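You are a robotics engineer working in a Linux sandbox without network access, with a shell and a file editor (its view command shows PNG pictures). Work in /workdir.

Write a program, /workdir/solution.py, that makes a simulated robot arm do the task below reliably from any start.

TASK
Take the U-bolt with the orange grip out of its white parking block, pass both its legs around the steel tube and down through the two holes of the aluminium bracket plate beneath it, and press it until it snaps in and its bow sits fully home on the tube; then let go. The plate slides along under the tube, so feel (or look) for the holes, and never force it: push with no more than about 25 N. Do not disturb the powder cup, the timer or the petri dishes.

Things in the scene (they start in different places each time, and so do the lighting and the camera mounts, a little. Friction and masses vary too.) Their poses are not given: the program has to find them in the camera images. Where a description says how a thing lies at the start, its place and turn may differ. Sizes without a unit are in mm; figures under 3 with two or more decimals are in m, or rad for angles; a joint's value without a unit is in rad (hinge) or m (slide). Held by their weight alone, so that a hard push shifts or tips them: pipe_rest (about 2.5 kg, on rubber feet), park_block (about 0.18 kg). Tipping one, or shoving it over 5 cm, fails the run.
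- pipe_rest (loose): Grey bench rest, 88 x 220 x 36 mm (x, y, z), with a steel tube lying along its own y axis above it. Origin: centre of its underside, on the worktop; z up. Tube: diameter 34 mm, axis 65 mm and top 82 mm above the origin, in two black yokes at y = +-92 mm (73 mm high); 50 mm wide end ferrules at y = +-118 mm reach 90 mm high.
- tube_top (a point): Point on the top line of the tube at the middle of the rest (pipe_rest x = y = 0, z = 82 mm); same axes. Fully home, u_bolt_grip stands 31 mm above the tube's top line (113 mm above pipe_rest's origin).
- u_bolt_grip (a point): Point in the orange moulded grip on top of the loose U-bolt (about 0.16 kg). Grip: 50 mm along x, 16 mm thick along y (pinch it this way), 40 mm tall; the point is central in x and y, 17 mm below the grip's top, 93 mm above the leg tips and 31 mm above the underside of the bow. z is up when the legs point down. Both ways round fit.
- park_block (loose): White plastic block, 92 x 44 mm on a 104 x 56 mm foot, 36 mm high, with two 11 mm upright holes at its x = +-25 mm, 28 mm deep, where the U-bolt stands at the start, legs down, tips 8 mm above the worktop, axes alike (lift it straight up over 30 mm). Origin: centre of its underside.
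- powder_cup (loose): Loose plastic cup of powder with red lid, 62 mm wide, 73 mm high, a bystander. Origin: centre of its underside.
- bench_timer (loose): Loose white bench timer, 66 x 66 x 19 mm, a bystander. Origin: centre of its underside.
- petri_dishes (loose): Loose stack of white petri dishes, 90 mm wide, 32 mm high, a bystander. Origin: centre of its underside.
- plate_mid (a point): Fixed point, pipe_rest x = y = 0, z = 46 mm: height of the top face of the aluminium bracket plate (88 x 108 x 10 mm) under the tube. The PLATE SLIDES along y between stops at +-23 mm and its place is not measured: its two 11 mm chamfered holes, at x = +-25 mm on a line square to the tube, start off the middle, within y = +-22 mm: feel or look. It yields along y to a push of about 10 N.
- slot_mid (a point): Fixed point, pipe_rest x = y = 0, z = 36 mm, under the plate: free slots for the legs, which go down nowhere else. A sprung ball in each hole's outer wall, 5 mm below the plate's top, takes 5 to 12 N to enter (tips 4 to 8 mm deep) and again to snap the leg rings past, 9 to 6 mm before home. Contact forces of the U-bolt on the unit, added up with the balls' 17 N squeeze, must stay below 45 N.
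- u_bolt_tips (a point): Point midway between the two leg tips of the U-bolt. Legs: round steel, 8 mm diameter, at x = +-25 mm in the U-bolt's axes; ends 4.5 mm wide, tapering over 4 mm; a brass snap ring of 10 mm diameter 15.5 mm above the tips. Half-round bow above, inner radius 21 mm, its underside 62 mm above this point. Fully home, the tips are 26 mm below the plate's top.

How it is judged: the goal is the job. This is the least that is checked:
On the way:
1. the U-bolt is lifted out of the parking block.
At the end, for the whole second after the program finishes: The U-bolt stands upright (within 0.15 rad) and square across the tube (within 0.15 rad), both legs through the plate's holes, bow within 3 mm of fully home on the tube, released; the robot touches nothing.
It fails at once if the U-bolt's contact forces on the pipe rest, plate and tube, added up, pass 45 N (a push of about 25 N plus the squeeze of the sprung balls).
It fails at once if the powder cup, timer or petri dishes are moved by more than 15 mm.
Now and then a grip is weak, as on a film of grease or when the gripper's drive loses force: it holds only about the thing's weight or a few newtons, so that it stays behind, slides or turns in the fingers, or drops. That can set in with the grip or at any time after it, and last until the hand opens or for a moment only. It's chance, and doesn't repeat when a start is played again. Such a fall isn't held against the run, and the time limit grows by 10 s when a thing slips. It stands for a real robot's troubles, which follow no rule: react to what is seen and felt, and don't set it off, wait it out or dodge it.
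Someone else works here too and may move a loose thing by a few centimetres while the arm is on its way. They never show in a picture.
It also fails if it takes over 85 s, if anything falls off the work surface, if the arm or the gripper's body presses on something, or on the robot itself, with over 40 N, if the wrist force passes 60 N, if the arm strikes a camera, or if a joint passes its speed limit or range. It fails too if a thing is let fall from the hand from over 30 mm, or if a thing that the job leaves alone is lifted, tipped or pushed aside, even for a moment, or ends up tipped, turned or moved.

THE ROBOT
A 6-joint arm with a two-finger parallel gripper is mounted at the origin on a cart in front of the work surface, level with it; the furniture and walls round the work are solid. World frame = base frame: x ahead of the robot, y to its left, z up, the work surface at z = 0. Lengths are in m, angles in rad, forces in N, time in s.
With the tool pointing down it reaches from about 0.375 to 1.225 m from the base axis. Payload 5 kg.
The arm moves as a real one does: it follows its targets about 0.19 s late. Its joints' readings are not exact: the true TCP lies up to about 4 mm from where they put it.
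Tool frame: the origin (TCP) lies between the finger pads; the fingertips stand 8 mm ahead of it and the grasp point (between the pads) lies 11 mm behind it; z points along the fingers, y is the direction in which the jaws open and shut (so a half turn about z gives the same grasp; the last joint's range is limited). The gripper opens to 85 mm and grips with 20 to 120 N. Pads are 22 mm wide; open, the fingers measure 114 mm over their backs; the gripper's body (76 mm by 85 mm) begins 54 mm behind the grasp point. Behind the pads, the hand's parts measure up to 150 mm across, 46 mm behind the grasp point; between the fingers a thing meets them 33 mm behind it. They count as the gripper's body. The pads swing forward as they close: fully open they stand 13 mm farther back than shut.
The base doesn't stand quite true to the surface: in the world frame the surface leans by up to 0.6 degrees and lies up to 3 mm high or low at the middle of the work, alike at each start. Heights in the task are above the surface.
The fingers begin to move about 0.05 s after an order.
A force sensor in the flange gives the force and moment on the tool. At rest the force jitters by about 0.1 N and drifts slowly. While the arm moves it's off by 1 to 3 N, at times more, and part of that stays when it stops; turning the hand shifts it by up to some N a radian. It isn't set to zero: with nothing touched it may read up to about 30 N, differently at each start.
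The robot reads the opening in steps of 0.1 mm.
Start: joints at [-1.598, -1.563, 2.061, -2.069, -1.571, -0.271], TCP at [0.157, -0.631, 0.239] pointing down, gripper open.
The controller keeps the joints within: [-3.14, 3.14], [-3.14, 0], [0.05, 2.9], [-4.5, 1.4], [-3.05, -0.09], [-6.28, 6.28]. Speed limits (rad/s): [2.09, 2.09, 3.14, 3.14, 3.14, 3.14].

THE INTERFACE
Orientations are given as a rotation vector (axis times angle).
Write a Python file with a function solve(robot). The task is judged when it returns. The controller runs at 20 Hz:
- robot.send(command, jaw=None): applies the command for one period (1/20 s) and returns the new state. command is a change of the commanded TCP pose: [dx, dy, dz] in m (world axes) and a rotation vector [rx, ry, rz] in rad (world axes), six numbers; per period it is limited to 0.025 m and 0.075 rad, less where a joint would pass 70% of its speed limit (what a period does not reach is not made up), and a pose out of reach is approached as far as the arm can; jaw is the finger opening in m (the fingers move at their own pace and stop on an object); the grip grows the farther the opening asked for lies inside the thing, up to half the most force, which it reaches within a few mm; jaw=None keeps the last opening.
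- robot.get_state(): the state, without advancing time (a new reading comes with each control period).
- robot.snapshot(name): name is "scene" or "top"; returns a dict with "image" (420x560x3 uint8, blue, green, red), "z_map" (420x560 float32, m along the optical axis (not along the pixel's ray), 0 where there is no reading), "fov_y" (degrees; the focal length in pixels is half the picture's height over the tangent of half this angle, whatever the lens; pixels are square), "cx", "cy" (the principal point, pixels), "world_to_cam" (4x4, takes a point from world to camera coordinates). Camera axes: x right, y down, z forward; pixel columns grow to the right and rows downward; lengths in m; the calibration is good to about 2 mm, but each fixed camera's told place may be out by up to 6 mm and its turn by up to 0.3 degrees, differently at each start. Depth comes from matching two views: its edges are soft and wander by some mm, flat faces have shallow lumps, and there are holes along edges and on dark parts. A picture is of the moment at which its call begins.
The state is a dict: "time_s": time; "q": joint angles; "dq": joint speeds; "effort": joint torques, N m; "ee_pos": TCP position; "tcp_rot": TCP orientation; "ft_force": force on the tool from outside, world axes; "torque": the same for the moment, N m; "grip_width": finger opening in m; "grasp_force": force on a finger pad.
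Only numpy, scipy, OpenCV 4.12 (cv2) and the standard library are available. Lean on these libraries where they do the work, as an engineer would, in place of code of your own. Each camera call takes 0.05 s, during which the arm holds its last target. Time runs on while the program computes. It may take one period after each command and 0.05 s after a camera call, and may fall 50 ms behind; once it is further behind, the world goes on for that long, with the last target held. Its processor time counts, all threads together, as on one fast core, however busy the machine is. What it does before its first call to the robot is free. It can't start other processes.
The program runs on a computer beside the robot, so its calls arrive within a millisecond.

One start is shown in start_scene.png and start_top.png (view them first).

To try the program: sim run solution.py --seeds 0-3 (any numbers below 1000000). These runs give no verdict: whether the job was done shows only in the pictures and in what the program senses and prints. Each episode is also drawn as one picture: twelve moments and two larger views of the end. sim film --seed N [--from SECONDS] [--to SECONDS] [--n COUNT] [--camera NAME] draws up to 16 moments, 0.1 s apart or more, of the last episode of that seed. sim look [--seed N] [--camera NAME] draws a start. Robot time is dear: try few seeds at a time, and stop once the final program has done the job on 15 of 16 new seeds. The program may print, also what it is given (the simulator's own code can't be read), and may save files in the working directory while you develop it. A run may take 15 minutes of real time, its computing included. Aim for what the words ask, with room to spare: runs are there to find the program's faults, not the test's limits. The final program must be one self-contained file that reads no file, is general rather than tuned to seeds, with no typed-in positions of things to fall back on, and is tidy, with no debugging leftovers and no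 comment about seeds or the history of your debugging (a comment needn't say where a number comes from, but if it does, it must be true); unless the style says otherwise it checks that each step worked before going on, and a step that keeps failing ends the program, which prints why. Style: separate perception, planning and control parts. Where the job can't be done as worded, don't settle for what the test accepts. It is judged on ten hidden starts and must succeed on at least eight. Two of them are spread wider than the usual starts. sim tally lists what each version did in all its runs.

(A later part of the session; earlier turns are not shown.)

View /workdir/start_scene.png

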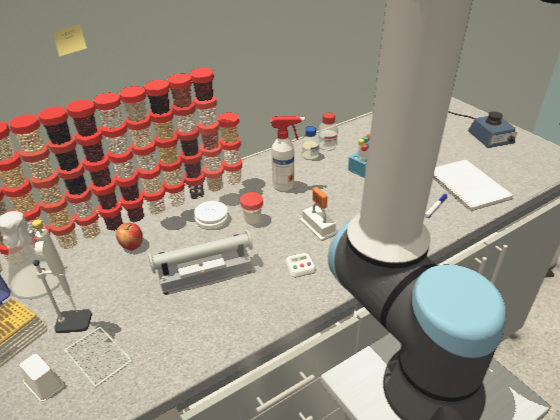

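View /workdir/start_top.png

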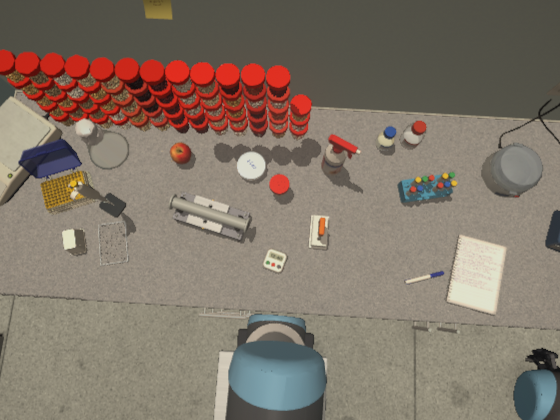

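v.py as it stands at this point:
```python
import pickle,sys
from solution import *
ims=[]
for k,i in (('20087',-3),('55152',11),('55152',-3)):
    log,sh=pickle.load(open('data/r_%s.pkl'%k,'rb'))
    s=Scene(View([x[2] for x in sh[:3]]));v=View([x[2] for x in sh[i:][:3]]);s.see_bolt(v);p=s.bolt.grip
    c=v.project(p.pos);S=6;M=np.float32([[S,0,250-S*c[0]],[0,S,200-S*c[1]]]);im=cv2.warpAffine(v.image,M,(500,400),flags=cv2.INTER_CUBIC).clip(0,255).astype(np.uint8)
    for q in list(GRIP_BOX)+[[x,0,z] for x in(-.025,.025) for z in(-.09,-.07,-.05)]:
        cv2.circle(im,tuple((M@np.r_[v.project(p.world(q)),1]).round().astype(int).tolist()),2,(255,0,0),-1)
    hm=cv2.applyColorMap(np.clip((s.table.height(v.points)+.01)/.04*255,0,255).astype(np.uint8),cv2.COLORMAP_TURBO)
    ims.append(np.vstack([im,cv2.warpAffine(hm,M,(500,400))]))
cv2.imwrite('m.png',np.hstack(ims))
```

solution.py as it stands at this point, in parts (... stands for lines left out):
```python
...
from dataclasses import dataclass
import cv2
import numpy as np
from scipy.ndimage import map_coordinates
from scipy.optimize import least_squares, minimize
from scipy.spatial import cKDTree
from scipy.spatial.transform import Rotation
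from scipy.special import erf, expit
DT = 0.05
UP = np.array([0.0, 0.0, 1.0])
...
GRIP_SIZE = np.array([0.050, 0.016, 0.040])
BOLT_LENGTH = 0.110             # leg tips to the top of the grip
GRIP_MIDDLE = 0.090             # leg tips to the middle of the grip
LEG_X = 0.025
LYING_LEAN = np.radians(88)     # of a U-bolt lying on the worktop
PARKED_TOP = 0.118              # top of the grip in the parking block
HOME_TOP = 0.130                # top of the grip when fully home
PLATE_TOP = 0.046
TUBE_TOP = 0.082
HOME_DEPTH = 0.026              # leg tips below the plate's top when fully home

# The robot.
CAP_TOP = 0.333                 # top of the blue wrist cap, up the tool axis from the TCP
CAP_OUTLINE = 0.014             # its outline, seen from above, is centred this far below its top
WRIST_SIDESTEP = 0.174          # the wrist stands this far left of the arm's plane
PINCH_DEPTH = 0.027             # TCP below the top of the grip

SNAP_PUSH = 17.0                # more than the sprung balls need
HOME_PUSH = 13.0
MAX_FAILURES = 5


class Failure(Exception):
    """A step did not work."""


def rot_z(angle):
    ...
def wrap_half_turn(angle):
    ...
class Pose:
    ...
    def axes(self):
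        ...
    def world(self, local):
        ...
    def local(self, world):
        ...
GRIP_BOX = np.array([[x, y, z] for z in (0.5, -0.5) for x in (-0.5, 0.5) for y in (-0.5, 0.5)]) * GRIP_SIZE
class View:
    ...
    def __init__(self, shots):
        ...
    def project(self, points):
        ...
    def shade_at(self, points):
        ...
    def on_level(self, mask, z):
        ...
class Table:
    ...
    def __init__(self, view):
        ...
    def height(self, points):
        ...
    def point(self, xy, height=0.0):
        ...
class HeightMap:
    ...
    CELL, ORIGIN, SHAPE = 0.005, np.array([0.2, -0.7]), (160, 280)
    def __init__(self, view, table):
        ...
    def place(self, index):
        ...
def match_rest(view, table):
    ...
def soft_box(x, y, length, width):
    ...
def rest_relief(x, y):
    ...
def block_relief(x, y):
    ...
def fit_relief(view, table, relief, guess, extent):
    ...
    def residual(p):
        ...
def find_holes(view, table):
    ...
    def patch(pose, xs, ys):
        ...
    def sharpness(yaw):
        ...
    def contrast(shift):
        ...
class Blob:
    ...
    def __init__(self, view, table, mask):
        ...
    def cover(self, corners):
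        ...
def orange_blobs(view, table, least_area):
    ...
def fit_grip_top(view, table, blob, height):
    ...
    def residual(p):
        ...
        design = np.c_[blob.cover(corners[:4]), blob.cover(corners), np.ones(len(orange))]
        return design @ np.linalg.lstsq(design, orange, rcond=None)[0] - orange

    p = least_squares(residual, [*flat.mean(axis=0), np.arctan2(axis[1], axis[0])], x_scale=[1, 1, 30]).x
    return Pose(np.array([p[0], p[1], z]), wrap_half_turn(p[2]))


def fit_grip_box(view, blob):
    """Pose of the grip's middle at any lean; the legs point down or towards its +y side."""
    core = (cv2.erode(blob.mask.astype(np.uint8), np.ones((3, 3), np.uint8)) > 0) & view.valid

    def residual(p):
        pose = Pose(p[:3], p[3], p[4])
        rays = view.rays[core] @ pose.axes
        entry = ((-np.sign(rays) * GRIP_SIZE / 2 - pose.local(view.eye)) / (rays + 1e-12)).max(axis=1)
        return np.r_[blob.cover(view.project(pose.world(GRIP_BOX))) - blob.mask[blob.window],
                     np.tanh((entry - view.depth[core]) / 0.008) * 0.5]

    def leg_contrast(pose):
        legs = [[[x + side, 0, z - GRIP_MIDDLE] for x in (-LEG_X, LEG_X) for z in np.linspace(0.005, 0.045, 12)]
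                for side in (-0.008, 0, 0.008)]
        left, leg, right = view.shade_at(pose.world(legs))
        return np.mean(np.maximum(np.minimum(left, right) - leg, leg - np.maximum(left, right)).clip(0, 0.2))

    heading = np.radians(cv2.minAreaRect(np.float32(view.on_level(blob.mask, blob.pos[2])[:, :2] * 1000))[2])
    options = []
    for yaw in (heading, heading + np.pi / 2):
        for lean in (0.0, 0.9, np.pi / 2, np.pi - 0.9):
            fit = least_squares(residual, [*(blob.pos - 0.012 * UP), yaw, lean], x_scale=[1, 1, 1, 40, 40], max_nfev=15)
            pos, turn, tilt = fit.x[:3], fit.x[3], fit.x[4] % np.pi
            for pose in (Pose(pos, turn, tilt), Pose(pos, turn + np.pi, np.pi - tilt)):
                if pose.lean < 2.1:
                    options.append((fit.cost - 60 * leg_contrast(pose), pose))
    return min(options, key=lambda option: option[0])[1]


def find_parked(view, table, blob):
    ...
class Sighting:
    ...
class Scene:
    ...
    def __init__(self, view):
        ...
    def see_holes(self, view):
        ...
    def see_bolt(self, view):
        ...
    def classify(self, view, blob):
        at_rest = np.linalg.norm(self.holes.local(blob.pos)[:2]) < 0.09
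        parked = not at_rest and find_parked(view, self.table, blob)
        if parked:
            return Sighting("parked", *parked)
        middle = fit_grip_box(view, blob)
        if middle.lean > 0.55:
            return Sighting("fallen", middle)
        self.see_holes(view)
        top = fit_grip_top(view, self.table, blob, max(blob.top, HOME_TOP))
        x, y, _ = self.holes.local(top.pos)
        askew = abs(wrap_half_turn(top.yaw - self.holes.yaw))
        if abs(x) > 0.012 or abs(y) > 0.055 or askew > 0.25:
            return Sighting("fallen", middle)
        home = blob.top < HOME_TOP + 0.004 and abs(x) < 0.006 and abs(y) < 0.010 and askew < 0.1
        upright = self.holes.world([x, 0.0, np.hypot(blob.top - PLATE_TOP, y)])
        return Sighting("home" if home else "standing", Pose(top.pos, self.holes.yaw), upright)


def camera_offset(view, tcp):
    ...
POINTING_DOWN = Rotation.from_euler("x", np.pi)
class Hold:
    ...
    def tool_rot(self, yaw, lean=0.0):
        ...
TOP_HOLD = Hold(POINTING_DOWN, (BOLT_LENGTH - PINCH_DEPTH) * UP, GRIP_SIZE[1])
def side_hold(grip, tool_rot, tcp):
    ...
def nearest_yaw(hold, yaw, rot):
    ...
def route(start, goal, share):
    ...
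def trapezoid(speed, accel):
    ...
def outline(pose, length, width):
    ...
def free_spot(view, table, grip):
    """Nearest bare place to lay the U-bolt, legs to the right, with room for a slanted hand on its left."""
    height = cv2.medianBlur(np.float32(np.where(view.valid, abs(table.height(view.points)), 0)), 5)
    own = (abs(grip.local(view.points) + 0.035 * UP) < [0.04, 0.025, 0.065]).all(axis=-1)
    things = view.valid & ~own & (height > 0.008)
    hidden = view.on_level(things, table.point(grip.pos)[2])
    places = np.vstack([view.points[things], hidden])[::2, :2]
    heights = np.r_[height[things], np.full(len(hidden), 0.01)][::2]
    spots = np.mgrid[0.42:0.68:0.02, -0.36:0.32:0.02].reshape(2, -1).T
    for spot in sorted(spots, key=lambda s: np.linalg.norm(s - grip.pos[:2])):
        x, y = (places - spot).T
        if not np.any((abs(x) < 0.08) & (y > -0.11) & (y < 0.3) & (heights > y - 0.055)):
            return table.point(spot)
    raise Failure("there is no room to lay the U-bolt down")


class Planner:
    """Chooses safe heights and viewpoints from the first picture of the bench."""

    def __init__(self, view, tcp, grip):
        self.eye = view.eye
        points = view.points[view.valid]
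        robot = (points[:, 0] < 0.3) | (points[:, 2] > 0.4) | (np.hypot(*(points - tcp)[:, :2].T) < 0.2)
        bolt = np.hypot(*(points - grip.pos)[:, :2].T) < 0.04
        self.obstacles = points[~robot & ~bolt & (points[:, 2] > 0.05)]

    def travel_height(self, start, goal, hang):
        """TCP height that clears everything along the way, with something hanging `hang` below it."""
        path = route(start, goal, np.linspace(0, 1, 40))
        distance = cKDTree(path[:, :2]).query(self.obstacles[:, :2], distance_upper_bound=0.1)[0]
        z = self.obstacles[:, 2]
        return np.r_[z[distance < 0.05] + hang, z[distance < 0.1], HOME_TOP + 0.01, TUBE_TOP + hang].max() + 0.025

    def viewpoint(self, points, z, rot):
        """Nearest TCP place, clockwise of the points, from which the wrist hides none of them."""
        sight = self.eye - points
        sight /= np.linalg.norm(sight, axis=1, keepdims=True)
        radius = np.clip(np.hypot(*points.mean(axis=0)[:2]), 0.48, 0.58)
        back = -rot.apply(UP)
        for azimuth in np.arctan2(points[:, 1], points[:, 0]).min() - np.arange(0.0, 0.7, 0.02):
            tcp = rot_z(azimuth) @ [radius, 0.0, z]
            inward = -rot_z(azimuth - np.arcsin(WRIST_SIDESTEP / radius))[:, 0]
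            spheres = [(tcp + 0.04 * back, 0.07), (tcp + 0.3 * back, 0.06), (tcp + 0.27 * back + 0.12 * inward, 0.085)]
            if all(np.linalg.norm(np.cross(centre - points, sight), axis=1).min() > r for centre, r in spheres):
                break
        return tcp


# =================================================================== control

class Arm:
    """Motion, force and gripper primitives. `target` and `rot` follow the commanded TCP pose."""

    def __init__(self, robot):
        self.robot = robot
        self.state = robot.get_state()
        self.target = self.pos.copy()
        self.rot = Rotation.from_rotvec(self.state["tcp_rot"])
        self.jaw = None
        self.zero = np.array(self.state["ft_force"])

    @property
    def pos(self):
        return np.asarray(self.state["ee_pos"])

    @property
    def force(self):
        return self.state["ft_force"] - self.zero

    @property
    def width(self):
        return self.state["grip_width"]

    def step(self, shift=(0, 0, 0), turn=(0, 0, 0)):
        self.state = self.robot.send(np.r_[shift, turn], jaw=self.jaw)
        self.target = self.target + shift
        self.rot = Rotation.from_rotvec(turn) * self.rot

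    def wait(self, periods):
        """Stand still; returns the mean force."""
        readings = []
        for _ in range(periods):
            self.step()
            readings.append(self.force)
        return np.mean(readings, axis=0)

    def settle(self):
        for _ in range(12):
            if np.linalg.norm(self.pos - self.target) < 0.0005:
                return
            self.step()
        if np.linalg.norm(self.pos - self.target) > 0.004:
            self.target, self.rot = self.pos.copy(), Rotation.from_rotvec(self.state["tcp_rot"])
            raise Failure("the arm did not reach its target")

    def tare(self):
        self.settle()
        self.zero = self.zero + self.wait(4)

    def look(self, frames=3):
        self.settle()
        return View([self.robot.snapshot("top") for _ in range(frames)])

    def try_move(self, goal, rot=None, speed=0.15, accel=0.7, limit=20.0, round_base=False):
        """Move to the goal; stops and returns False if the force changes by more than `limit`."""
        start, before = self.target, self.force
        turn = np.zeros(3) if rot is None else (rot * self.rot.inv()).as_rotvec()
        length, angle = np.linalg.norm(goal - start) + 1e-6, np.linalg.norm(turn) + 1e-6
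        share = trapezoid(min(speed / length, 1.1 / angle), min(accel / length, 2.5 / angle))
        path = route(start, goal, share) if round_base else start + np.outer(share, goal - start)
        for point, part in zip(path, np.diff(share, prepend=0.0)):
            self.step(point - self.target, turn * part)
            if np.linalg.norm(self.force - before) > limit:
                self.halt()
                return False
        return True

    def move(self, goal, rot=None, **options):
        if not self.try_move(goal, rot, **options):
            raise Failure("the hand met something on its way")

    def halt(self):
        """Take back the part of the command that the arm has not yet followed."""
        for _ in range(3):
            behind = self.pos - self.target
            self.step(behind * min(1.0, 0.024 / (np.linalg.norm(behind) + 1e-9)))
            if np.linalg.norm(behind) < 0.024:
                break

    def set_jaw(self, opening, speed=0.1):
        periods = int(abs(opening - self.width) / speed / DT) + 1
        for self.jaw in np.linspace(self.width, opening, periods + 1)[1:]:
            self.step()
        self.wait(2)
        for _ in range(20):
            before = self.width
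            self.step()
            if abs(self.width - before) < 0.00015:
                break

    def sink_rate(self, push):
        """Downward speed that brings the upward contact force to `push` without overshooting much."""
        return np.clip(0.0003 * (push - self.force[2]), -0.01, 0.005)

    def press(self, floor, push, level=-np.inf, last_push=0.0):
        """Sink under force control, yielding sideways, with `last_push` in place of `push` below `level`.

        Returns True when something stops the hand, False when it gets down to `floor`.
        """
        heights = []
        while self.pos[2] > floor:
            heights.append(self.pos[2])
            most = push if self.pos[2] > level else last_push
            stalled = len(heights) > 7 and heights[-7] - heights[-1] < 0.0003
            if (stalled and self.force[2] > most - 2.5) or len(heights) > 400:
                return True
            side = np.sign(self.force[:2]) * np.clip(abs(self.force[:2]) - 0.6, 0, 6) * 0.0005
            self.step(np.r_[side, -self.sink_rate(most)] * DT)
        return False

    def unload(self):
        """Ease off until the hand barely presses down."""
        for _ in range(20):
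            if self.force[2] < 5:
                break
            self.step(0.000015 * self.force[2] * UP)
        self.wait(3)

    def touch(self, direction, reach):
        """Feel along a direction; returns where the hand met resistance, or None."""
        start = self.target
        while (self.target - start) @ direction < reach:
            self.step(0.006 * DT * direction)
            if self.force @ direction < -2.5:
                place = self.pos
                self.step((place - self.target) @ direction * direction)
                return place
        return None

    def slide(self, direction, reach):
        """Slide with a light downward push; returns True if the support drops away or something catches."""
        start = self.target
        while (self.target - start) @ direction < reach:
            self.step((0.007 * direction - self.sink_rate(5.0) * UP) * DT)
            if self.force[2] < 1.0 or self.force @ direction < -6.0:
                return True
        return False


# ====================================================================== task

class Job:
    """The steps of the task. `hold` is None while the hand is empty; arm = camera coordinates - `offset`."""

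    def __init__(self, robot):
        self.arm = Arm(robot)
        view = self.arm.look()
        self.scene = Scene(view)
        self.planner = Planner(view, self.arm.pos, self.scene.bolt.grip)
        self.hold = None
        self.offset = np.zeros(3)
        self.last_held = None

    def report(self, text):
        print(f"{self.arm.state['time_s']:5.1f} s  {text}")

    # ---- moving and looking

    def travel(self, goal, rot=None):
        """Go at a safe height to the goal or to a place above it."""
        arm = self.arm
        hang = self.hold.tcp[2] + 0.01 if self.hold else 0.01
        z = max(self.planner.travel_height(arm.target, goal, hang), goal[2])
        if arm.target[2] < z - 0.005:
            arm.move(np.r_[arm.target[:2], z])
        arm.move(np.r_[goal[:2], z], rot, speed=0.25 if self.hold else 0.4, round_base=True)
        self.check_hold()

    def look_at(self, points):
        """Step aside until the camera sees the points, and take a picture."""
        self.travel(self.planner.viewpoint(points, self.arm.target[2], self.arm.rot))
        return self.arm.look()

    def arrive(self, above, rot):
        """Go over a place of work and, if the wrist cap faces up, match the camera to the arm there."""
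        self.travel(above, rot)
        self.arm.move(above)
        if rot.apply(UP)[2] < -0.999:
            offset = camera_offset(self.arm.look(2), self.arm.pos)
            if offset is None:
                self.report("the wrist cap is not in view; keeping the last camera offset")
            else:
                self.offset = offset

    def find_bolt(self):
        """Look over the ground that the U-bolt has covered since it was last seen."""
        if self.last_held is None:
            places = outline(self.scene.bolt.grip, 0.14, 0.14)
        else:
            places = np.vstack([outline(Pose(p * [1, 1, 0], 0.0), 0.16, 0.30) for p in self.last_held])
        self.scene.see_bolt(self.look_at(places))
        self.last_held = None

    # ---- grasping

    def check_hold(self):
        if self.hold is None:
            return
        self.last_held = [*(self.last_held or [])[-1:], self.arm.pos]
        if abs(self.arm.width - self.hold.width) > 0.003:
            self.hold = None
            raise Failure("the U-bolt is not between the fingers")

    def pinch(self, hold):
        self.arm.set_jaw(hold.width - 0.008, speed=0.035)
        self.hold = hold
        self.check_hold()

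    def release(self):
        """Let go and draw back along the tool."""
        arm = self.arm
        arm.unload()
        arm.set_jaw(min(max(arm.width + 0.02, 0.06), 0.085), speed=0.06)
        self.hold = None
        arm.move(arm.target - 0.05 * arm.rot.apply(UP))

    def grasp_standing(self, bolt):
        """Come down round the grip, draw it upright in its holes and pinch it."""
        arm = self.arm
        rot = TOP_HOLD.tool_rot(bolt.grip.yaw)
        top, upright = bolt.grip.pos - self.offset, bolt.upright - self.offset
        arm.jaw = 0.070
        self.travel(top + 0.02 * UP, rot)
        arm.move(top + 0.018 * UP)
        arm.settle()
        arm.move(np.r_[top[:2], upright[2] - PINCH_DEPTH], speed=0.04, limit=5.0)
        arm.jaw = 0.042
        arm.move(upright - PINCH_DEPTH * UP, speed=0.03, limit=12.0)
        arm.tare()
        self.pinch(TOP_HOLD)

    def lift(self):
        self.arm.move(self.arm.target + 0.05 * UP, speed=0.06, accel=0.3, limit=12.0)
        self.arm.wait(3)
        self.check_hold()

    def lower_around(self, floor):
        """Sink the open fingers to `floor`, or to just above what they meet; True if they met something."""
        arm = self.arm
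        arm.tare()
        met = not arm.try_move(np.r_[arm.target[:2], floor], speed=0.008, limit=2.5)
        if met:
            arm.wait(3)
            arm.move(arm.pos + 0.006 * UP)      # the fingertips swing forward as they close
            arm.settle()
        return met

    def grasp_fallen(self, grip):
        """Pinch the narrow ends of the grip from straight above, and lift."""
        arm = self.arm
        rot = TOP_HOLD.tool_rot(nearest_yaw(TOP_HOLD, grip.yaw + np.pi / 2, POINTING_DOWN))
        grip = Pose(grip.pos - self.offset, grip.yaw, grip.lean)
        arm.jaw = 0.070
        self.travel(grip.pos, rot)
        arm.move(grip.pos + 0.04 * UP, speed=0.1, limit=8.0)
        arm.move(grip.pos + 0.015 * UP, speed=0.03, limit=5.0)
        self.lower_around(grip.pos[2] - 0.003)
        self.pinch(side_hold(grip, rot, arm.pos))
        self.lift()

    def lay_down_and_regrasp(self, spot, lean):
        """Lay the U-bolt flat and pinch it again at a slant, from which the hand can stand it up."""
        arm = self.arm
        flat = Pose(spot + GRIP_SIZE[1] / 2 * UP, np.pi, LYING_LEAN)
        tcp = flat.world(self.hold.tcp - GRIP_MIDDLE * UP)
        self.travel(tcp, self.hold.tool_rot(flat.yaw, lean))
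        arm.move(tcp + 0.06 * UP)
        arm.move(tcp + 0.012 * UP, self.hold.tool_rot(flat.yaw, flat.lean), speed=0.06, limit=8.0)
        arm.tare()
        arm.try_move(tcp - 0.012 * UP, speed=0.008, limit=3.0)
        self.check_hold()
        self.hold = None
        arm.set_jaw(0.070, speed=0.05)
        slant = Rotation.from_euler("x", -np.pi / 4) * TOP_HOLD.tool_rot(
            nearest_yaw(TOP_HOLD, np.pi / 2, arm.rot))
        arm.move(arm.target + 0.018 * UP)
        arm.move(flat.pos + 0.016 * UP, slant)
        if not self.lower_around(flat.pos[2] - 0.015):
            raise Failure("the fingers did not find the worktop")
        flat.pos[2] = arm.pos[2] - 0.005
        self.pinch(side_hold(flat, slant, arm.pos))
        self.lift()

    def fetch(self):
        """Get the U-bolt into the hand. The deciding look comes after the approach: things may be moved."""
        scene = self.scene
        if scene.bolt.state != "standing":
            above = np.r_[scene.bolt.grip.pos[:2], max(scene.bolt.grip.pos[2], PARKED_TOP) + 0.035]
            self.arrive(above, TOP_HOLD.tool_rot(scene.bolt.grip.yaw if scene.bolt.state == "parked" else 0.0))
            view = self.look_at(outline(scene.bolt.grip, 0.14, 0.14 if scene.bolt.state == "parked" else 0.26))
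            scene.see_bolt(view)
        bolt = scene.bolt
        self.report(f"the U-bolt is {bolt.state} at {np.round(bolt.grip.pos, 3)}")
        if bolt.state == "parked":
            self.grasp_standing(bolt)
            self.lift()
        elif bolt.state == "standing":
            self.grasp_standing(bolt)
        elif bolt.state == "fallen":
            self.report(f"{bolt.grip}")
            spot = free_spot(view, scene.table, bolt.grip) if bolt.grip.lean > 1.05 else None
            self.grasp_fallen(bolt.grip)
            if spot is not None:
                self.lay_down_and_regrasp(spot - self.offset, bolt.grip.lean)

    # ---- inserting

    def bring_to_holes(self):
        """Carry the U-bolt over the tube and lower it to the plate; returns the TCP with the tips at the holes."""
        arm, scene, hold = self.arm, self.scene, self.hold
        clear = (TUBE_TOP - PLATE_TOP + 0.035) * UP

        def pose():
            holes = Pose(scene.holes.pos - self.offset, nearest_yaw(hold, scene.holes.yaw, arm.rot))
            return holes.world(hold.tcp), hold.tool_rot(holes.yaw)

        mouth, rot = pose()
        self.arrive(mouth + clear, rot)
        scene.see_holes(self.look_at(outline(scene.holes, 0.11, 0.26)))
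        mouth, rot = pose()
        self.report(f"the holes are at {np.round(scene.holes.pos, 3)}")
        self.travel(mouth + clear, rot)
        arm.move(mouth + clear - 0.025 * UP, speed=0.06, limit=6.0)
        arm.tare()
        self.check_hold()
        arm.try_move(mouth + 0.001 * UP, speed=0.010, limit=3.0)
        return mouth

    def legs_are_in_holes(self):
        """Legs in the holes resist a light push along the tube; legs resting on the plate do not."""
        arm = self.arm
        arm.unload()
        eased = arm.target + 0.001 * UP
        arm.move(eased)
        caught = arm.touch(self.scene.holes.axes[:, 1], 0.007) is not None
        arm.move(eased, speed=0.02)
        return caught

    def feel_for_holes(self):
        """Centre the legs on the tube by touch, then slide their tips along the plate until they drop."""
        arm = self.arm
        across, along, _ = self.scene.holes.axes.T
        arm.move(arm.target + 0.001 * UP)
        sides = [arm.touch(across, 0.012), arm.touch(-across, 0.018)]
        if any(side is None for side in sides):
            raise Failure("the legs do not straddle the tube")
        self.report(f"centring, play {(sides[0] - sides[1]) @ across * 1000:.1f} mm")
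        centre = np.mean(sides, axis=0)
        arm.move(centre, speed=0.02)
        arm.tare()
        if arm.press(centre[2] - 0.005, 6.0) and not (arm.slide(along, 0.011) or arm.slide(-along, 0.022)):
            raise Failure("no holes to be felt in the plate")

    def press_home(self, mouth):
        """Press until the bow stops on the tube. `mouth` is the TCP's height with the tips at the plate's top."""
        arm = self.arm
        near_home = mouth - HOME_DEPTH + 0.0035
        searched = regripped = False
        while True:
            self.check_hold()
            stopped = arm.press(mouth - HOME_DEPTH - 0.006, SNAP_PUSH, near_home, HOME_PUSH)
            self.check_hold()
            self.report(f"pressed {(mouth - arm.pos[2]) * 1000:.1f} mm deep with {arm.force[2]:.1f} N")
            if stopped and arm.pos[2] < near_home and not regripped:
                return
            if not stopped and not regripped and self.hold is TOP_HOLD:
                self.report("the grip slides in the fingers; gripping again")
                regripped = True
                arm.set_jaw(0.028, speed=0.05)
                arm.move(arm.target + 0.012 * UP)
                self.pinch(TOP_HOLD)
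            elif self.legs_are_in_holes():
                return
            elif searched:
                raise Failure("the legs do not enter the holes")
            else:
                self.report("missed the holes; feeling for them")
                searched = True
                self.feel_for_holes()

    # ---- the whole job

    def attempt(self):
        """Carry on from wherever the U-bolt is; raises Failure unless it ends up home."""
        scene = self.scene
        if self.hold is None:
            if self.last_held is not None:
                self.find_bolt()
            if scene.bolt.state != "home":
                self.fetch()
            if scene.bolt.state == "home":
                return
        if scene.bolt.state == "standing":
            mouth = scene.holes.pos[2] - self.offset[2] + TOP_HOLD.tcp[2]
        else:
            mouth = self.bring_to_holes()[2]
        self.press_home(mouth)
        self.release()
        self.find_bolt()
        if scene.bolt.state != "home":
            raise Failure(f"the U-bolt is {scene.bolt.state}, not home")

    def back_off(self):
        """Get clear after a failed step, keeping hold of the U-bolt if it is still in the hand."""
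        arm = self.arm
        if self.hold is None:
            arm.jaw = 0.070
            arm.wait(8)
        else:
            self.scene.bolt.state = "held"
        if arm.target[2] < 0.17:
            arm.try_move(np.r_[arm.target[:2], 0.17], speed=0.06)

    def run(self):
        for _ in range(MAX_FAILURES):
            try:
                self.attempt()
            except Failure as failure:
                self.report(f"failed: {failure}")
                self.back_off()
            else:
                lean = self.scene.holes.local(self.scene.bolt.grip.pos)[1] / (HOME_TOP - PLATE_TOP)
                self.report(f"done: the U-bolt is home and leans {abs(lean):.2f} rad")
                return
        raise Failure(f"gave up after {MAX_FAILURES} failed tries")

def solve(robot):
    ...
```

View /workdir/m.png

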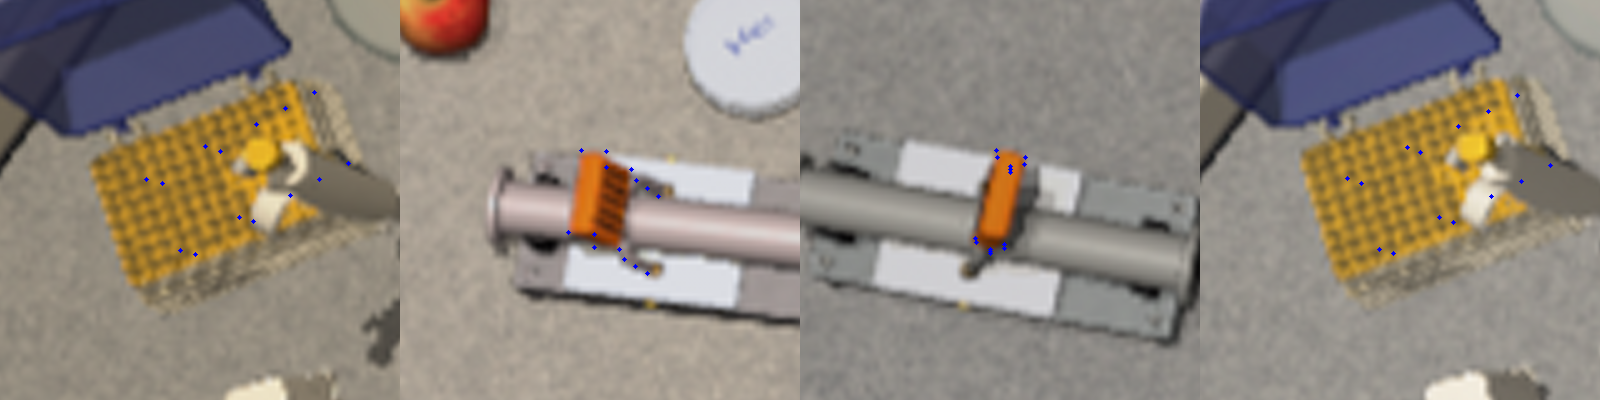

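```bash
cd /workdir; cat > v.py <<'E'
import pickle,sys
from solution import *
ims=[]
for k,t in (('lie1',21),('lie2',21),('lie2',38),('lie2',70),('petri',17.5)):
    log,sh=pickle.load(open('keep/%s.pkl'%k,'rb'))
    T=sorted({x[0]['time_s'] for x in sh});i=min(range(len(sh)),key=lambda i:abs(sh[i][0]['time_s']-t-.8)+(9 if sum(abs(x[0]['time_s']-sh[i][0]['time_s'])<.2 for x in sh[i:i+3])<3 else 0))
    s=Scene(View([x[2] for x in sh[:3]]));v=View([x[2] for x in sh[i:][:3] if x[1]=='top']);s.see_bolt(v);p=s.bolt.grip;print(k,sh[i][0]['time_s'],p)
    c=v.project(p.pos);S=6;M=np.float32([[S,0,200-S*c[0]],[0,S,200-S*c[1]]]);im=cv2.warpAffine(v.image,M,(400,400),flags=cv2.INTER_CUBIC).clip(0,255).astype(np.uint8)
    for q in list(GRIP_BOX)+[[x,0,z] for x in(-.025,.025) for z in(-.09,-.07,-.05)]:
        cv2.circle(im,tuple((M@np.r_[v.project(p.world(q)),1]).round().astype(int).tolist()),2,(255,0,0),-1)
    hm=cv2.applyColorMap(np.clip((s.table.height(v.points)+.01)/.04*255,0,255).astype(np.uint8),cv2.COLORMAP_TURBO)
    ims.append(np.vstack([im,cv2.warpAffine(hm,M,(400,400))]))
cv2.imwrite('m.png',np.hstack(ims))
E
python3 v.py
```

View /workdir/m.png

```text
lie1 22.7417 Pose(pos=array([0.57976863, 0.03637463, 0.00477796]), yaw=np.float64(3.105095272301518), lean=np.float64(0.8673608373434349))
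lie2 22.2167 Pose(pos=array([0.50371811, 0.04987644, 0.00842724]), yaw=np.float64(3.4661726025220765), lean=np.float64(1.5712651473305743))
lie2 39.35 Pose(pos=array([0.50706352, 0.05035584, 0.00889496]), yaw=np.float64(3.4364905077204804), lean=np.float64(1.5674443897927155))
lie2 71.8667 Pose(pos=array([0.58270446, 0.13924803, 0.00638914]), yaw=np.float64(3.149869900832509), lean=np.float64(1.4604419759750344))
petri 17.5083 Pose(pos=array([0.74324846, 0.09276571, 0.03943167]), yaw=np.float64(2.6209486345181565), lean=np.float64(1.3637703703915043))
```

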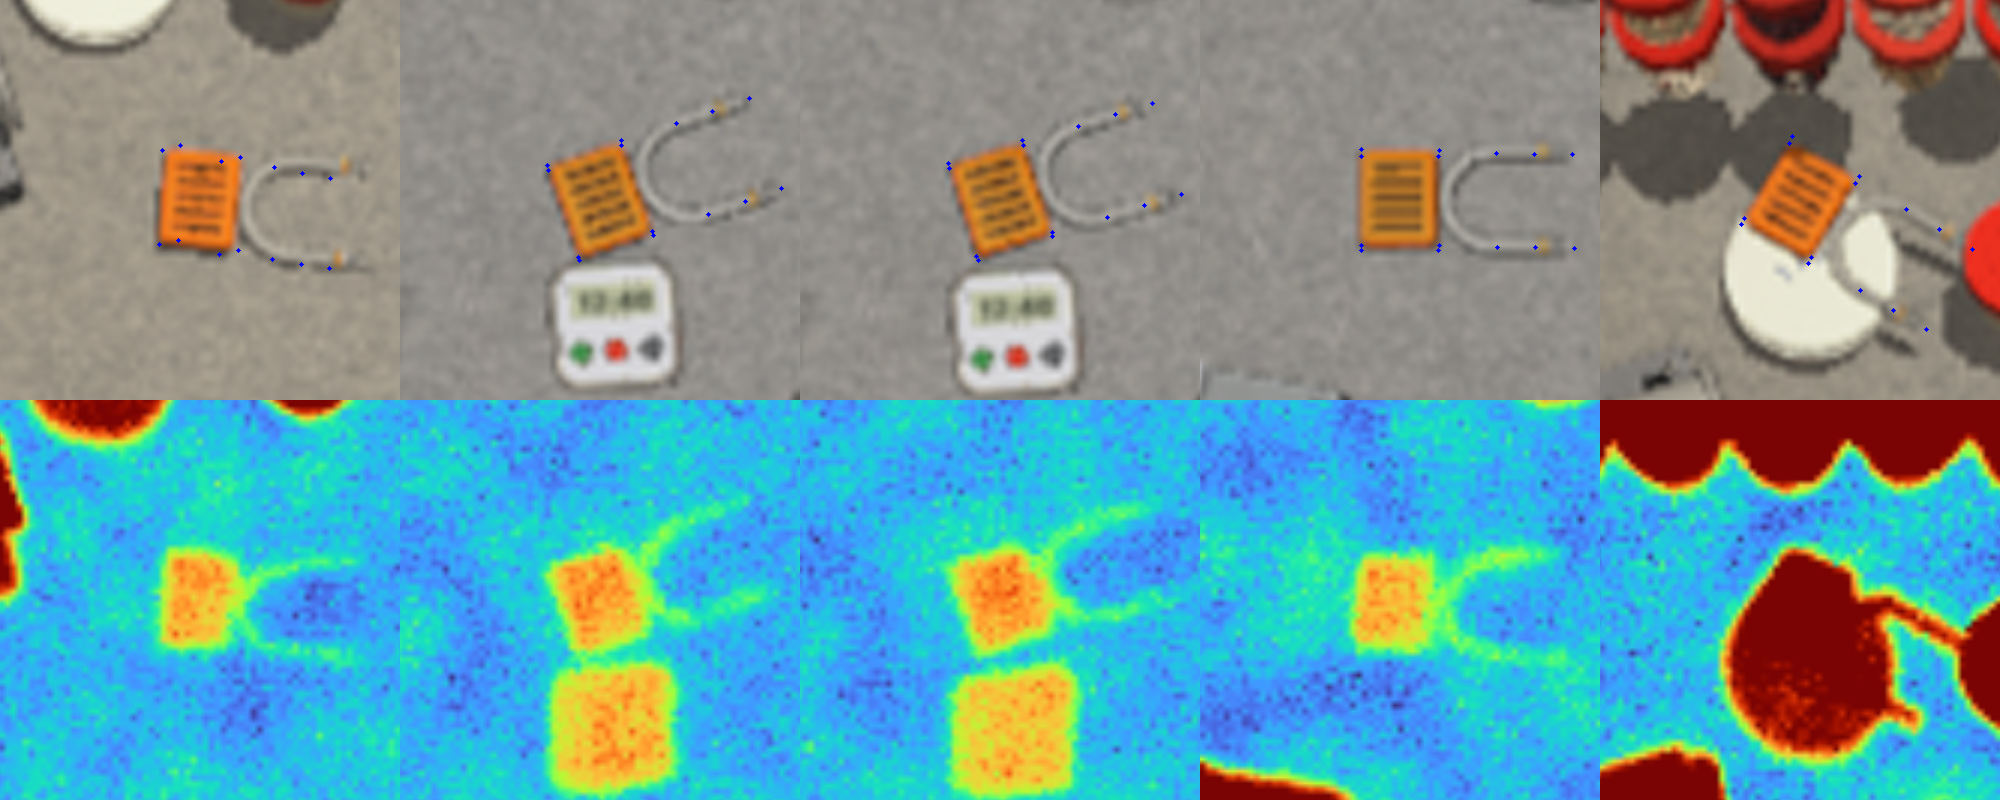

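```bash
cd /workdir; python3 - <<'E'
s=open('solution.py').read()
def rp(a,b):
    global s
    assert s.count(a)==1,(s.count(a),a)
    s=s.replace(a,b)
rp("def fit_grip_box(view, blob):","def fit_grip_box(view, table, blob):")
rp("fit_grip_box(view, blob)\n","fit_grip_box(view, table, blob)\n")
rp('''    options = []
    for yaw in (heading, heading + np.pi / 2):
        for lean in (0.0, 0.9, np.pi / 2, np.pi - 0.9):
''','''    on_worktop = blob.top < GRIP_SIZE[1] + 0.011
    options = []
    for yaw in (heading, heading + np.pi / 2):
        for lean in [np.pi / 2] if on_worktop else [0.0, 0.9, np.pi / 2, np.pi - 0.9]:
''')
rp('''                if pose.lean < 2.1:
                    options.append((fit.cost - 60 * leg_contrast(pose), pose))
''','''                if on_worktop:
                    pose = Pose(table.point(pos, GRIP_SIZE[1] / 2), pose.yaw, LYING_LEAN)
                buried = max(0.0, -table.height(pose.world(-GRIP_MIDDLE * UP)))
                if pose.lean < 2.1:
                    options.append((fit.cost - 60 * leg_contrast(pose) + 300 * buried, pose))
''')
rp('''    def set_jaw(self, opening, speed=0.1):
        periods = int(abs(opening - self.width) / speed / DT) + 1
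        for self.jaw in np.linspace(self.width, opening, periods + 1)[1:]:
            self.step()
''','''    def set_jaw(self, opening, speed):
        """Move the fingers until they stop; the hand rises if their swing presses them on to something."""
        periods = int(abs(opening - self.width) / speed / DT) + 1
        for self.jaw in np.linspace(self.width, opening, periods + 1)[1:]:
            self.step(0.00004 * max(0.0, self.force[2] - 5.0) * UP)
''')
a=s.index('class Job:')
s=s[:a]+'''class Job:
    """The steps of the task. `hold` is None while the hand is empty; arm = camera coordinates - `offset`."""

    def __init__(self, robot):
        self.arm = Arm(robot)
        view = self.arm.look()
        self.scene = Scene(view)
        self.planner = Planner(view, self.arm.pos, self.scene.bolt.grip)
        self.hold = None
        self.offset = np.zeros(3)
        self.search_area = outline(self.scene.bolt.grip, 0.14, 0.14)

    def report(self, text):
        print(f"{self.arm.state['time_s']:5.1f} s  {text}")

    # ---- moving and looking

    def travel(self, goal, rot=None):
        """Go at a safe height to the goal or to a place above it."""
        arm = self.arm
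        hang = self.hold.tcp[2] + 0.01 if self.hold else 0.01
        z = max(self.planner.travel_height(arm.target, goal, hang), goal[2])
        if arm.target[2] < z - 0.005:
            arm.move(np.r_[arm.target[:2], z])
        arm.move(np.r_[goal[:2], z], rot, speed=0.25 if self.hold else 0.4, round_base=True)
        self.check_hold()

    def look_at(self, points):
        """Step aside until the camera sees the points, and take a picture."""
        self.travel(self.planner.viewpoint(points, self.arm.target[2], self.arm.rot))
        return self.arm.look()

    def arrive(self, above, rot):
        """Go over a place of work and, if the wrist cap faces up, match the camera to the arm there.

        The look that decides the work comes after this, as things may be moved while the arm is on its way.
        """
        self.travel(above, rot)
        self.arm.move(above)
        if rot.apply(UP)[2] < -0.999:
            offset = camera_offset(self.arm.look(2), self.arm.pos)
            if offset is None:
                self.report("the wrist cap is not in view; keeping the last camera offset")
            else:
                self.offset = offset

    def find_bolt(self):
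        """Look where the U-bolt should be; if it is not there, the next look covers more ground."""
        area = self.search_area
        self.search_area = area + 0.7 * (area - area.mean(axis=0))
        view = self.look_at(area)
        self.scene.see_bolt(view)
        bolt = self.scene.bolt
        self.search_area = outline(bolt.grip, 0.14, 0.26 if bolt.state != "parked" else 0.14)
        self.report(f"the U-bolt is {bolt.state} at {np.round(bolt.grip.pos, 3)}")
        return view

    # ---- grasping

    def check_hold(self):
        if self.hold is None:
            return
        below_hand = outline(Pose(self.scene.table.point(self.arm.pos, PLATE_TOP), 0.0), 0.14, 0.26)
        if abs(self.arm.width - self.hold.width) > 0.004:
            self.hold = None
            self.search_area = np.vstack([self.search_area, below_hand])
            raise Failure("the U-bolt is not between the fingers")
        self.search_area = below_hand

    def pinch(self, hold):
        """Close on the grip; open a little and close again if the fingers report a feeble force."""
        arm = self.arm
        for retries_left in (2, 1, 0):
            arm.set_jaw(hold.width - 0.008, speed=0.03)
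            self.hold = hold
            self.check_hold()
            if arm.state["grasp_force"] > FIRM_GRIP or not retries_left:
                return
            self.report(f"the grip is weak ({arm.state['grasp_force']:.0f} N); gripping again")
            arm.set_jaw(hold.width + 0.012, speed=0.06)

    def release(self):
        """Let go and draw back along the tool."""
        arm = self.arm
        arm.unload()
        arm.set_jaw(OPEN, speed=0.07)
        self.hold = None
        arm.move(arm.target - 0.05 * arm.rot.apply(UP))

    def lift(self):
        self.arm.move(self.arm.target + 0.05 * UP, speed=0.06, accel=0.3, limit=12.0)
        self.arm.wait(3)
        self.check_hold()

    def grasp_standing(self, bolt):
        """Come down round the grip, draw it upright in its holes and pinch it."""
        arm = self.arm
        top, upright = bolt.grip.pos - self.offset, bolt.upright - self.offset
        arm.jaw = OPEN
        self.travel(top + 0.02 * UP, TOP_HOLD.tool_rot(bolt.grip.yaw))
        arm.move(top + 0.018 * UP)
        arm.settle()
        arm.move(np.r_[top[:2], upright[2] - PINCH_DEPTH], speed=0.04, limit=5.0)
        arm.jaw = 0.042
        arm.move(upright - PINCH_DEPTH * UP, speed=0.03, limit=12.0)
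        arm.tare()
        self.pinch(TOP_HOLD)

    def lower_around(self, level):
        """Sink the open fingers to `level`, or as near to what lies beneath as lets them swing shut.

        Returns True if they met something.
        """
        arm = self.arm
        arm.tare()
        met = not arm.try_move(np.r_[arm.target[:2], level - SWING_ROOM], speed=0.008, limit=2.5)
        arm.wait(3)
        arm.move(np.r_[arm.target[:2], arm.pos[2] + SWING_ROOM])
        arm.settle()
        return met

    def grasp_fallen(self, grip):
        """Pinch the narrow ends of the grip from straight above, and lift."""
        arm = self.arm
        grip = Pose(grip.pos - self.offset, grip.yaw, grip.lean)
        rot = TOP_HOLD.tool_rot(wrap_half_turn(grip.yaw + np.pi / 2))
        arm.jaw = SIDE_OPEN
        self.travel(grip.pos, rot)
        arm.move(grip.pos + 0.04 * UP, limit=8.0)
        arm.move(grip.pos + 0.012 * UP, speed=0.03, limit=4.0)
        self.lower_around(grip.pos[2] - 0.002)
        self.pinch(side_hold(grip, rot, arm.pos))
        self.lift()

    def lay_down_and_regrasp(self, spot, lean):
        """Lay the U-bolt flat and pinch it again at a slant, from which the hand can stand it up."""
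        arm, hold = self.arm, self.hold
        flat = Pose(spot + GRIP_SIZE[1] / 2 * UP, np.pi, LYING_LEAN)
        tcp = flat.world(hold.tcp - GRIP_MIDDLE * UP)
        self.travel(tcp, hold.tool_rot(flat.yaw, lean))
        arm.move(tcp + 0.06 * UP, hold.tool_rot(flat.yaw, flat.lean))
        arm.move(tcp + 0.010 * UP, speed=0.06, limit=6.0)
        arm.tare()
        arm.try_move(tcp - 0.012 * UP, speed=0.008, limit=2.5)
        self.check_hold()
        self.hold = None
        arm.set_jaw(SIDE_OPEN, speed=0.05)
        slant = Rotation.from_euler("x", -np.pi / 4) * TOP_HOLD.tool_rot(nearest_yaw(TOP_HOLD, np.pi / 2, arm.rot))
        arm.move(arm.target + 0.012 * UP)
        arm.move(flat.pos + 0.011 * UP, slant, limit=8.0)
        if not self.lower_around(flat.pos[2] - 0.008):
            raise Failure("the fingers did not find the worktop")
        flat.pos[2] = arm.pos[2] - SLANT_RISE
        self.pinch(side_hold(flat, slant, arm.pos))
        self.lift()

    def fetch(self, view):
        """Get the U-bolt into the hand, and out of wherever it is unless it stands in the plate."""
        bolt = self.scene.bolt
        if bolt.state != "fallen":
            self.grasp_standing(bolt)
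            if bolt.state == "parked":
                self.lift()
        elif bolt.grip.lean < MOST_SLANT:
            self.grasp_fallen(bolt.grip)
        else:
            spot = free_spot(view, self.scene.table, bolt.grip)
            self.grasp_fallen(bolt.grip)
            self.lay_down_and_regrasp(spot - self.offset, bolt.grip.lean)

'''+s[s.index('    # ---- inserting'):s.index('    # ---- the whole job')]+'''    # ---- the whole job

    def back_off(self):
        """Get clear after a failed step, keeping hold of the U-bolt if it is still in the hand."""
        arm = self.arm
        if self.hold is None:
            arm.jaw = OPEN
            arm.wait(8)
        arm.try_move(np.r_[arm.target[:2], max(arm.target[2], 0.17)], speed=0.08)

    def run(self):
        """Look, and carry on from wherever the U-bolt is, until it is seen to be home."""
        scene = self.scene
        self.arrive(scene.bolt.grip.pos + 0.035 * UP, TOP_HOLD.tool_rot(scene.bolt.grip.yaw))
        for _ in range(MAX_ROUNDS):
            try:
                in_plate = False
                if self.hold is None:
                    view = self.find_bolt()
                    if scene.bolt.state == "home":
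                        lean = abs(scene.holes.local(scene.bolt.grip.pos)[1]) / (HOME_TOP - PLATE_TOP)
                        self.report(f"done; it leans {lean:.2f} rad")
                        return
                    if scene.bolt.state == "standing" and self.arm.state["time_s"] > LAST_REGRASP:
                        break
                    in_plate = scene.bolt.state == "standing"
                    self.fetch(view)
                self.press_home(self.mouth()[0] if in_plate else self.bring_to_holes())
                self.release()
            except Failure as failure:
                self.report(f"failed: {failure}")
                self.back_off()
        raise Failure("out of tries or time before the U-bolt was seen to be home")


def solve(robot):
    try:
        Job(robot).run()
    except Failure as failure:
        print(f"Stopped: {failure}")
'''
a=s.index('    def bring_to_holes');b=s.index('        self.arrive(mouth + clear, rot)')
s=s[:a]+'''    def mouth(self):
        """The TCP's place and turn that put the leg tips at the top of the holes."""
        holes = self.scene.holes
        holes = Pose(holes.pos - self.offset, nearest_yaw(self.hold, holes.yaw, self.arm.rot))
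        return holes.world(self.hold.tcp), self.hold.tool_rot(holes.yaw)

    def bring_to_holes(self):
        """Carry the U-bolt over the tube and lower it to the plate; returns the TCP's place at the mouth."""
        arm, scene = self.arm, self.scene
        clear = (TUBE_TOP - PLATE_TOP + 0.035) * UP
        mouth, rot = self.mouth()
'''+s[b:].replace("mouth, rot = pose()","mouth, rot = self.mouth()")
rp('''`mouth` is the TCP's height with the tips at the plate's top."""
        arm = self.arm
        near_home = mouth - HOME_DEPTH + 0.0035
''','''`mouth` is the TCP with the tips at the top of the holes."""
        arm = self.arm
        home = mouth[2] - HOME_DEPTH
        near_home = home + 0.0035
''')
rp("arm.press(mouth - HOME_DEPTH - 0.006,","arm.press(home - 0.006,")
rp("(mouth - arm.pos[2])","(mouth[2] - arm.pos[2])")
rp('''SNAP_PUSH = 17.0                # more than the sprung balls need
HOME_PUSH = 13.0
MAX_FAILURES = 5
''','''OPEN = 0.070                    # finger opening for coming down round the grip's broad faces
SIDE_OPEN = 0.064               # and round its narrow ends
SWING_ROOM = 0.005              # more than the fingertips swing forward as they close from SIDE_OPEN
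SLANT_RISE = 0.005              # TCP above a lying grip's middle, with the pads at 45 degrees just off the worktop
MOST_SLANT = 1.05               # between the tool and the legs, for the hand to stay clear of the tube
FIRM_GRIP = 35.0

SNAP_PUSH = 17.0                # more than the sprung balls need
HOME_PUSH = 13.0
MAX_ROUNDS = 7
LAST_REGRASP = 76.0             # s; any later, the time would run out with the hand on the U-bolt
''')
s=s.replace("above the grip\n\nOPEN","x").replace("TCP below the top of the grip\n\nOPEN","TCP below the top of the grip\nOPEN")
open('solution.py','w').write(s)
E
python3 v.py
cat > faults.json <<'E'
{"20087":{"drop":"p[1]>-0.15"},
 "55152":{"drop":"p[1]>0.0"},
 "91765":{"drop":"p[1]<0.1"}}
E
sim run dev.py --seeds 1,6,7 | grep -v drawn
```

```text
seed 1: stopped at 17.92 s: the program stopped with an error, or used up its computing time (17.92 s, 0.42 s of it while the program computed)
  peaks (forces smoothed over 0.04 s; joint_speed as a share of its limit): {'wrist_N': 2.5, 'joint_speed': 0.38}
  printed:
    Traceback (most recent call last):
      File "/workdir/dev.py", line 37, in solve
        S.solve(r)
        ~~~~~~~^^^
      File "/workdir/solution.py", line 941, in solve
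        Job(robot).run()
        ~~~~~~~~~~~~~~^^
      File "/workdir/solution.py", line 922, in run
        view = self.find_bolt()
      File "/workdir/solution.py", line 708, in find_bolt
        self.scene.see_bolt(view)
        ~~~~~~~~~~~~~~~~~~~^^^^^^
      File "/workdir/solution.py", line 375, in see_bolt
        self.bolt = self.classify(view, blobs[0])
                    ~~~~~~~~~~~~~^^^^^^^^^^^^^^^^
      File "/workdir/dev.py", line 25, in c2
        o=cl(self,v,b);print('      [blob %d px top %.4f %s]'%(b.mask.sum(),b.top,o.state));return o
      File "/workdir/solution.py", line 382, in classify
        middle = fit_grip_box(view, table, blob)
                                    ^^^^^
    NameError: name 'table' is not defined. Did you mean: 'self.table'?
    key 20087 {'drop': 'p[1]>-0.15'}
          [blob 126 px top 0.1166 parked]
      4.9 s  the U-bolt is parked at [ 0.559 -0.284  0.116]
    INJECT drop at 13.02 [ 0.571 -0.139  0.203]
     14.6 s  failed: the U-bolt is not between the fingers
seed 6: stopped at 17.28 s: the program stopped with an error, or used up its computing time (17.28 s, 0.48 s of it while the program computed)
  peaks (forces smoothed over 0.04 s; joint_speed as a share of its limit): {'wrist_N': 2.14, 'joint_speed': 0.45}
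  printed:
    Traceback (most recent call last):
      File "/workdir/dev.py", line 37, in solve
        S.solve(r)
        ~~~~~~~^^^
      File "/workdir/solution.py", line 941, in solve
        Job(robot).run()
        ~~~~~~~~~~~~~~^^
      File "/workdir/solution.py", line 922, in run
        view = self.find_bolt()
      File "/workdir/solution.py", line 708, in find_bolt
        self.scene.see_bolt(view)
        ~~~~~~~~~~~~~~~~~~~^^^^^^
      File "/workdir/solution.py", line 375, in see_bolt
        self.bolt = self.classify(view, blobs[0])
                    ~~~~~~~~~~~~~^^^^^^^^^^^^^^^^
      File "/workdir/dev.py", line 25, in c2
        o=cl(self,v,b);print('      [blob %d px top %.4f %s]'%(b.mask.sum(),b.top,o.state));return o
      File "/workdir/solution.py", line 382, in classify
        middle = fit_grip_box(view, table, blob)
                                    ^^^^^
    NameError: name 'table' is not defined. Did you mean: 'self.table'?
    key 91765 {'drop': 'p[1]<0.1'}
          [blob 89 px top 0.1179 parked]
      5.9 s  the U-bolt is parked at [0.555 0.206 0.121]
    INJECT drop at 13.98 [0.558 0.093 0.209]
     15.1 s  failed: the U-bolt is not between the fingers
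seed 7: stopped at 17.64 s: the program stopped with an error, or used up its computing time (17.64 s, 0.39 s of it while the program computed)
  peaks (forces smoothed over 0.04 s; joint_speed as a share of its limit): {'wrist_N': 2.42, 'joint_speed': 0.44}
  printed:
    Traceback (most recent call last):
      File "/workdir/dev.py", line 37, in solve
        S.solve(r)
        ~~~~~~~^^^
      File "/workdir/solution.py", line 941, in solve
        Job(robot).run()
        ~~~~~~~~~~~~~~^^
      File "/workdir/solution.py", line 922, in run
        view = self.find_bolt()
      File "/workdir/solution.py", line 708, in find_bolt
        self.scene.see_bolt(view)
        ~~~~~~~~~~~~~~~~~~~^^^^^^
      File "/workdir/solution.py", line 375, in see_bolt
        self.bolt = self.classify(view, blobs[0])
                    ~~~~~~~~~~~~~^^^^^^^^^^^^^^^^
      File "/workdir/dev.py", line 25, in c2
        o=cl(self,v,b);print('      [blob %d px top %.4f %s]'%(b.mask.sum(),b.top,o.state));return o
      File "/workdir/solution.py", line 382, in classify
        middle = fit_grip_box(view, table, blob)
                                    ^^^^^
    NameError: name 'table' is not defined. Did you mean: 'self.table'?
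    key 55152 {'drop': 'p[1]>0.0'}
          [blob 131 px top 0.1173 parked]
      4.9 s  the U-bolt is parked at [ 0.571 -0.26   0.116]
    INJECT drop at 13.39 [0.516 0.012 0.207]
     14.5 s  failed: the U-bolt is not between the fingers
3 run
Traceback (most recent call last):
  File "/workdir/v.py", line 7, in <module>
    s=Scene(View([x[2] for x in sh[:3]]));v=View([x[2] for x in sh[i:][:3] if x[1]=='top']);s.see_bolt(v);p=s.bolt.grip;print(k,sh[i][0]['time_s'],p)
                                                                                            ~~~~~~~~~~^^^
  File "/workdir/solution.py", line 375, in see_bolt
    self.bolt = self.classify(view, blobs[0])
                ~~~~~~~~~~~~~^^^^^^^^^^^^^^^^
  File "/workdir/solution.py", line 382, in classify
    middle = fit_grip_box(view, table, blob)
                                ^^^^^
NameError: name 'table' is not defined. Did you mean: 'self.table'?
```

```bash
cd /workdir; sed -i 's/middle = fit_grip_box(view, table, blob)/middle = fit_grip_box(view, self.table, blob)/' solution.py; wc -l solution.py; cat > names.py <<'E'
import symtable,builtins,solution
def w(t):
    for s in t.get_symbols():
        if s.is_global() and s.is_referenced() and not hasattr(solution,s.get_name()) and not hasattr(builtins,s.get_name()): raise SystemExit('undefined '+s.get_name())
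    for c in t.get_children(): w(c)
w(symtable.symtable(open('solution.py').read(),'s','exec'))
E
python3 names.py && python3 v.py && sim run dev.py --seeds 1,6,7 | grep -v drawn
```

```text
943 solution.py
undefined z
```

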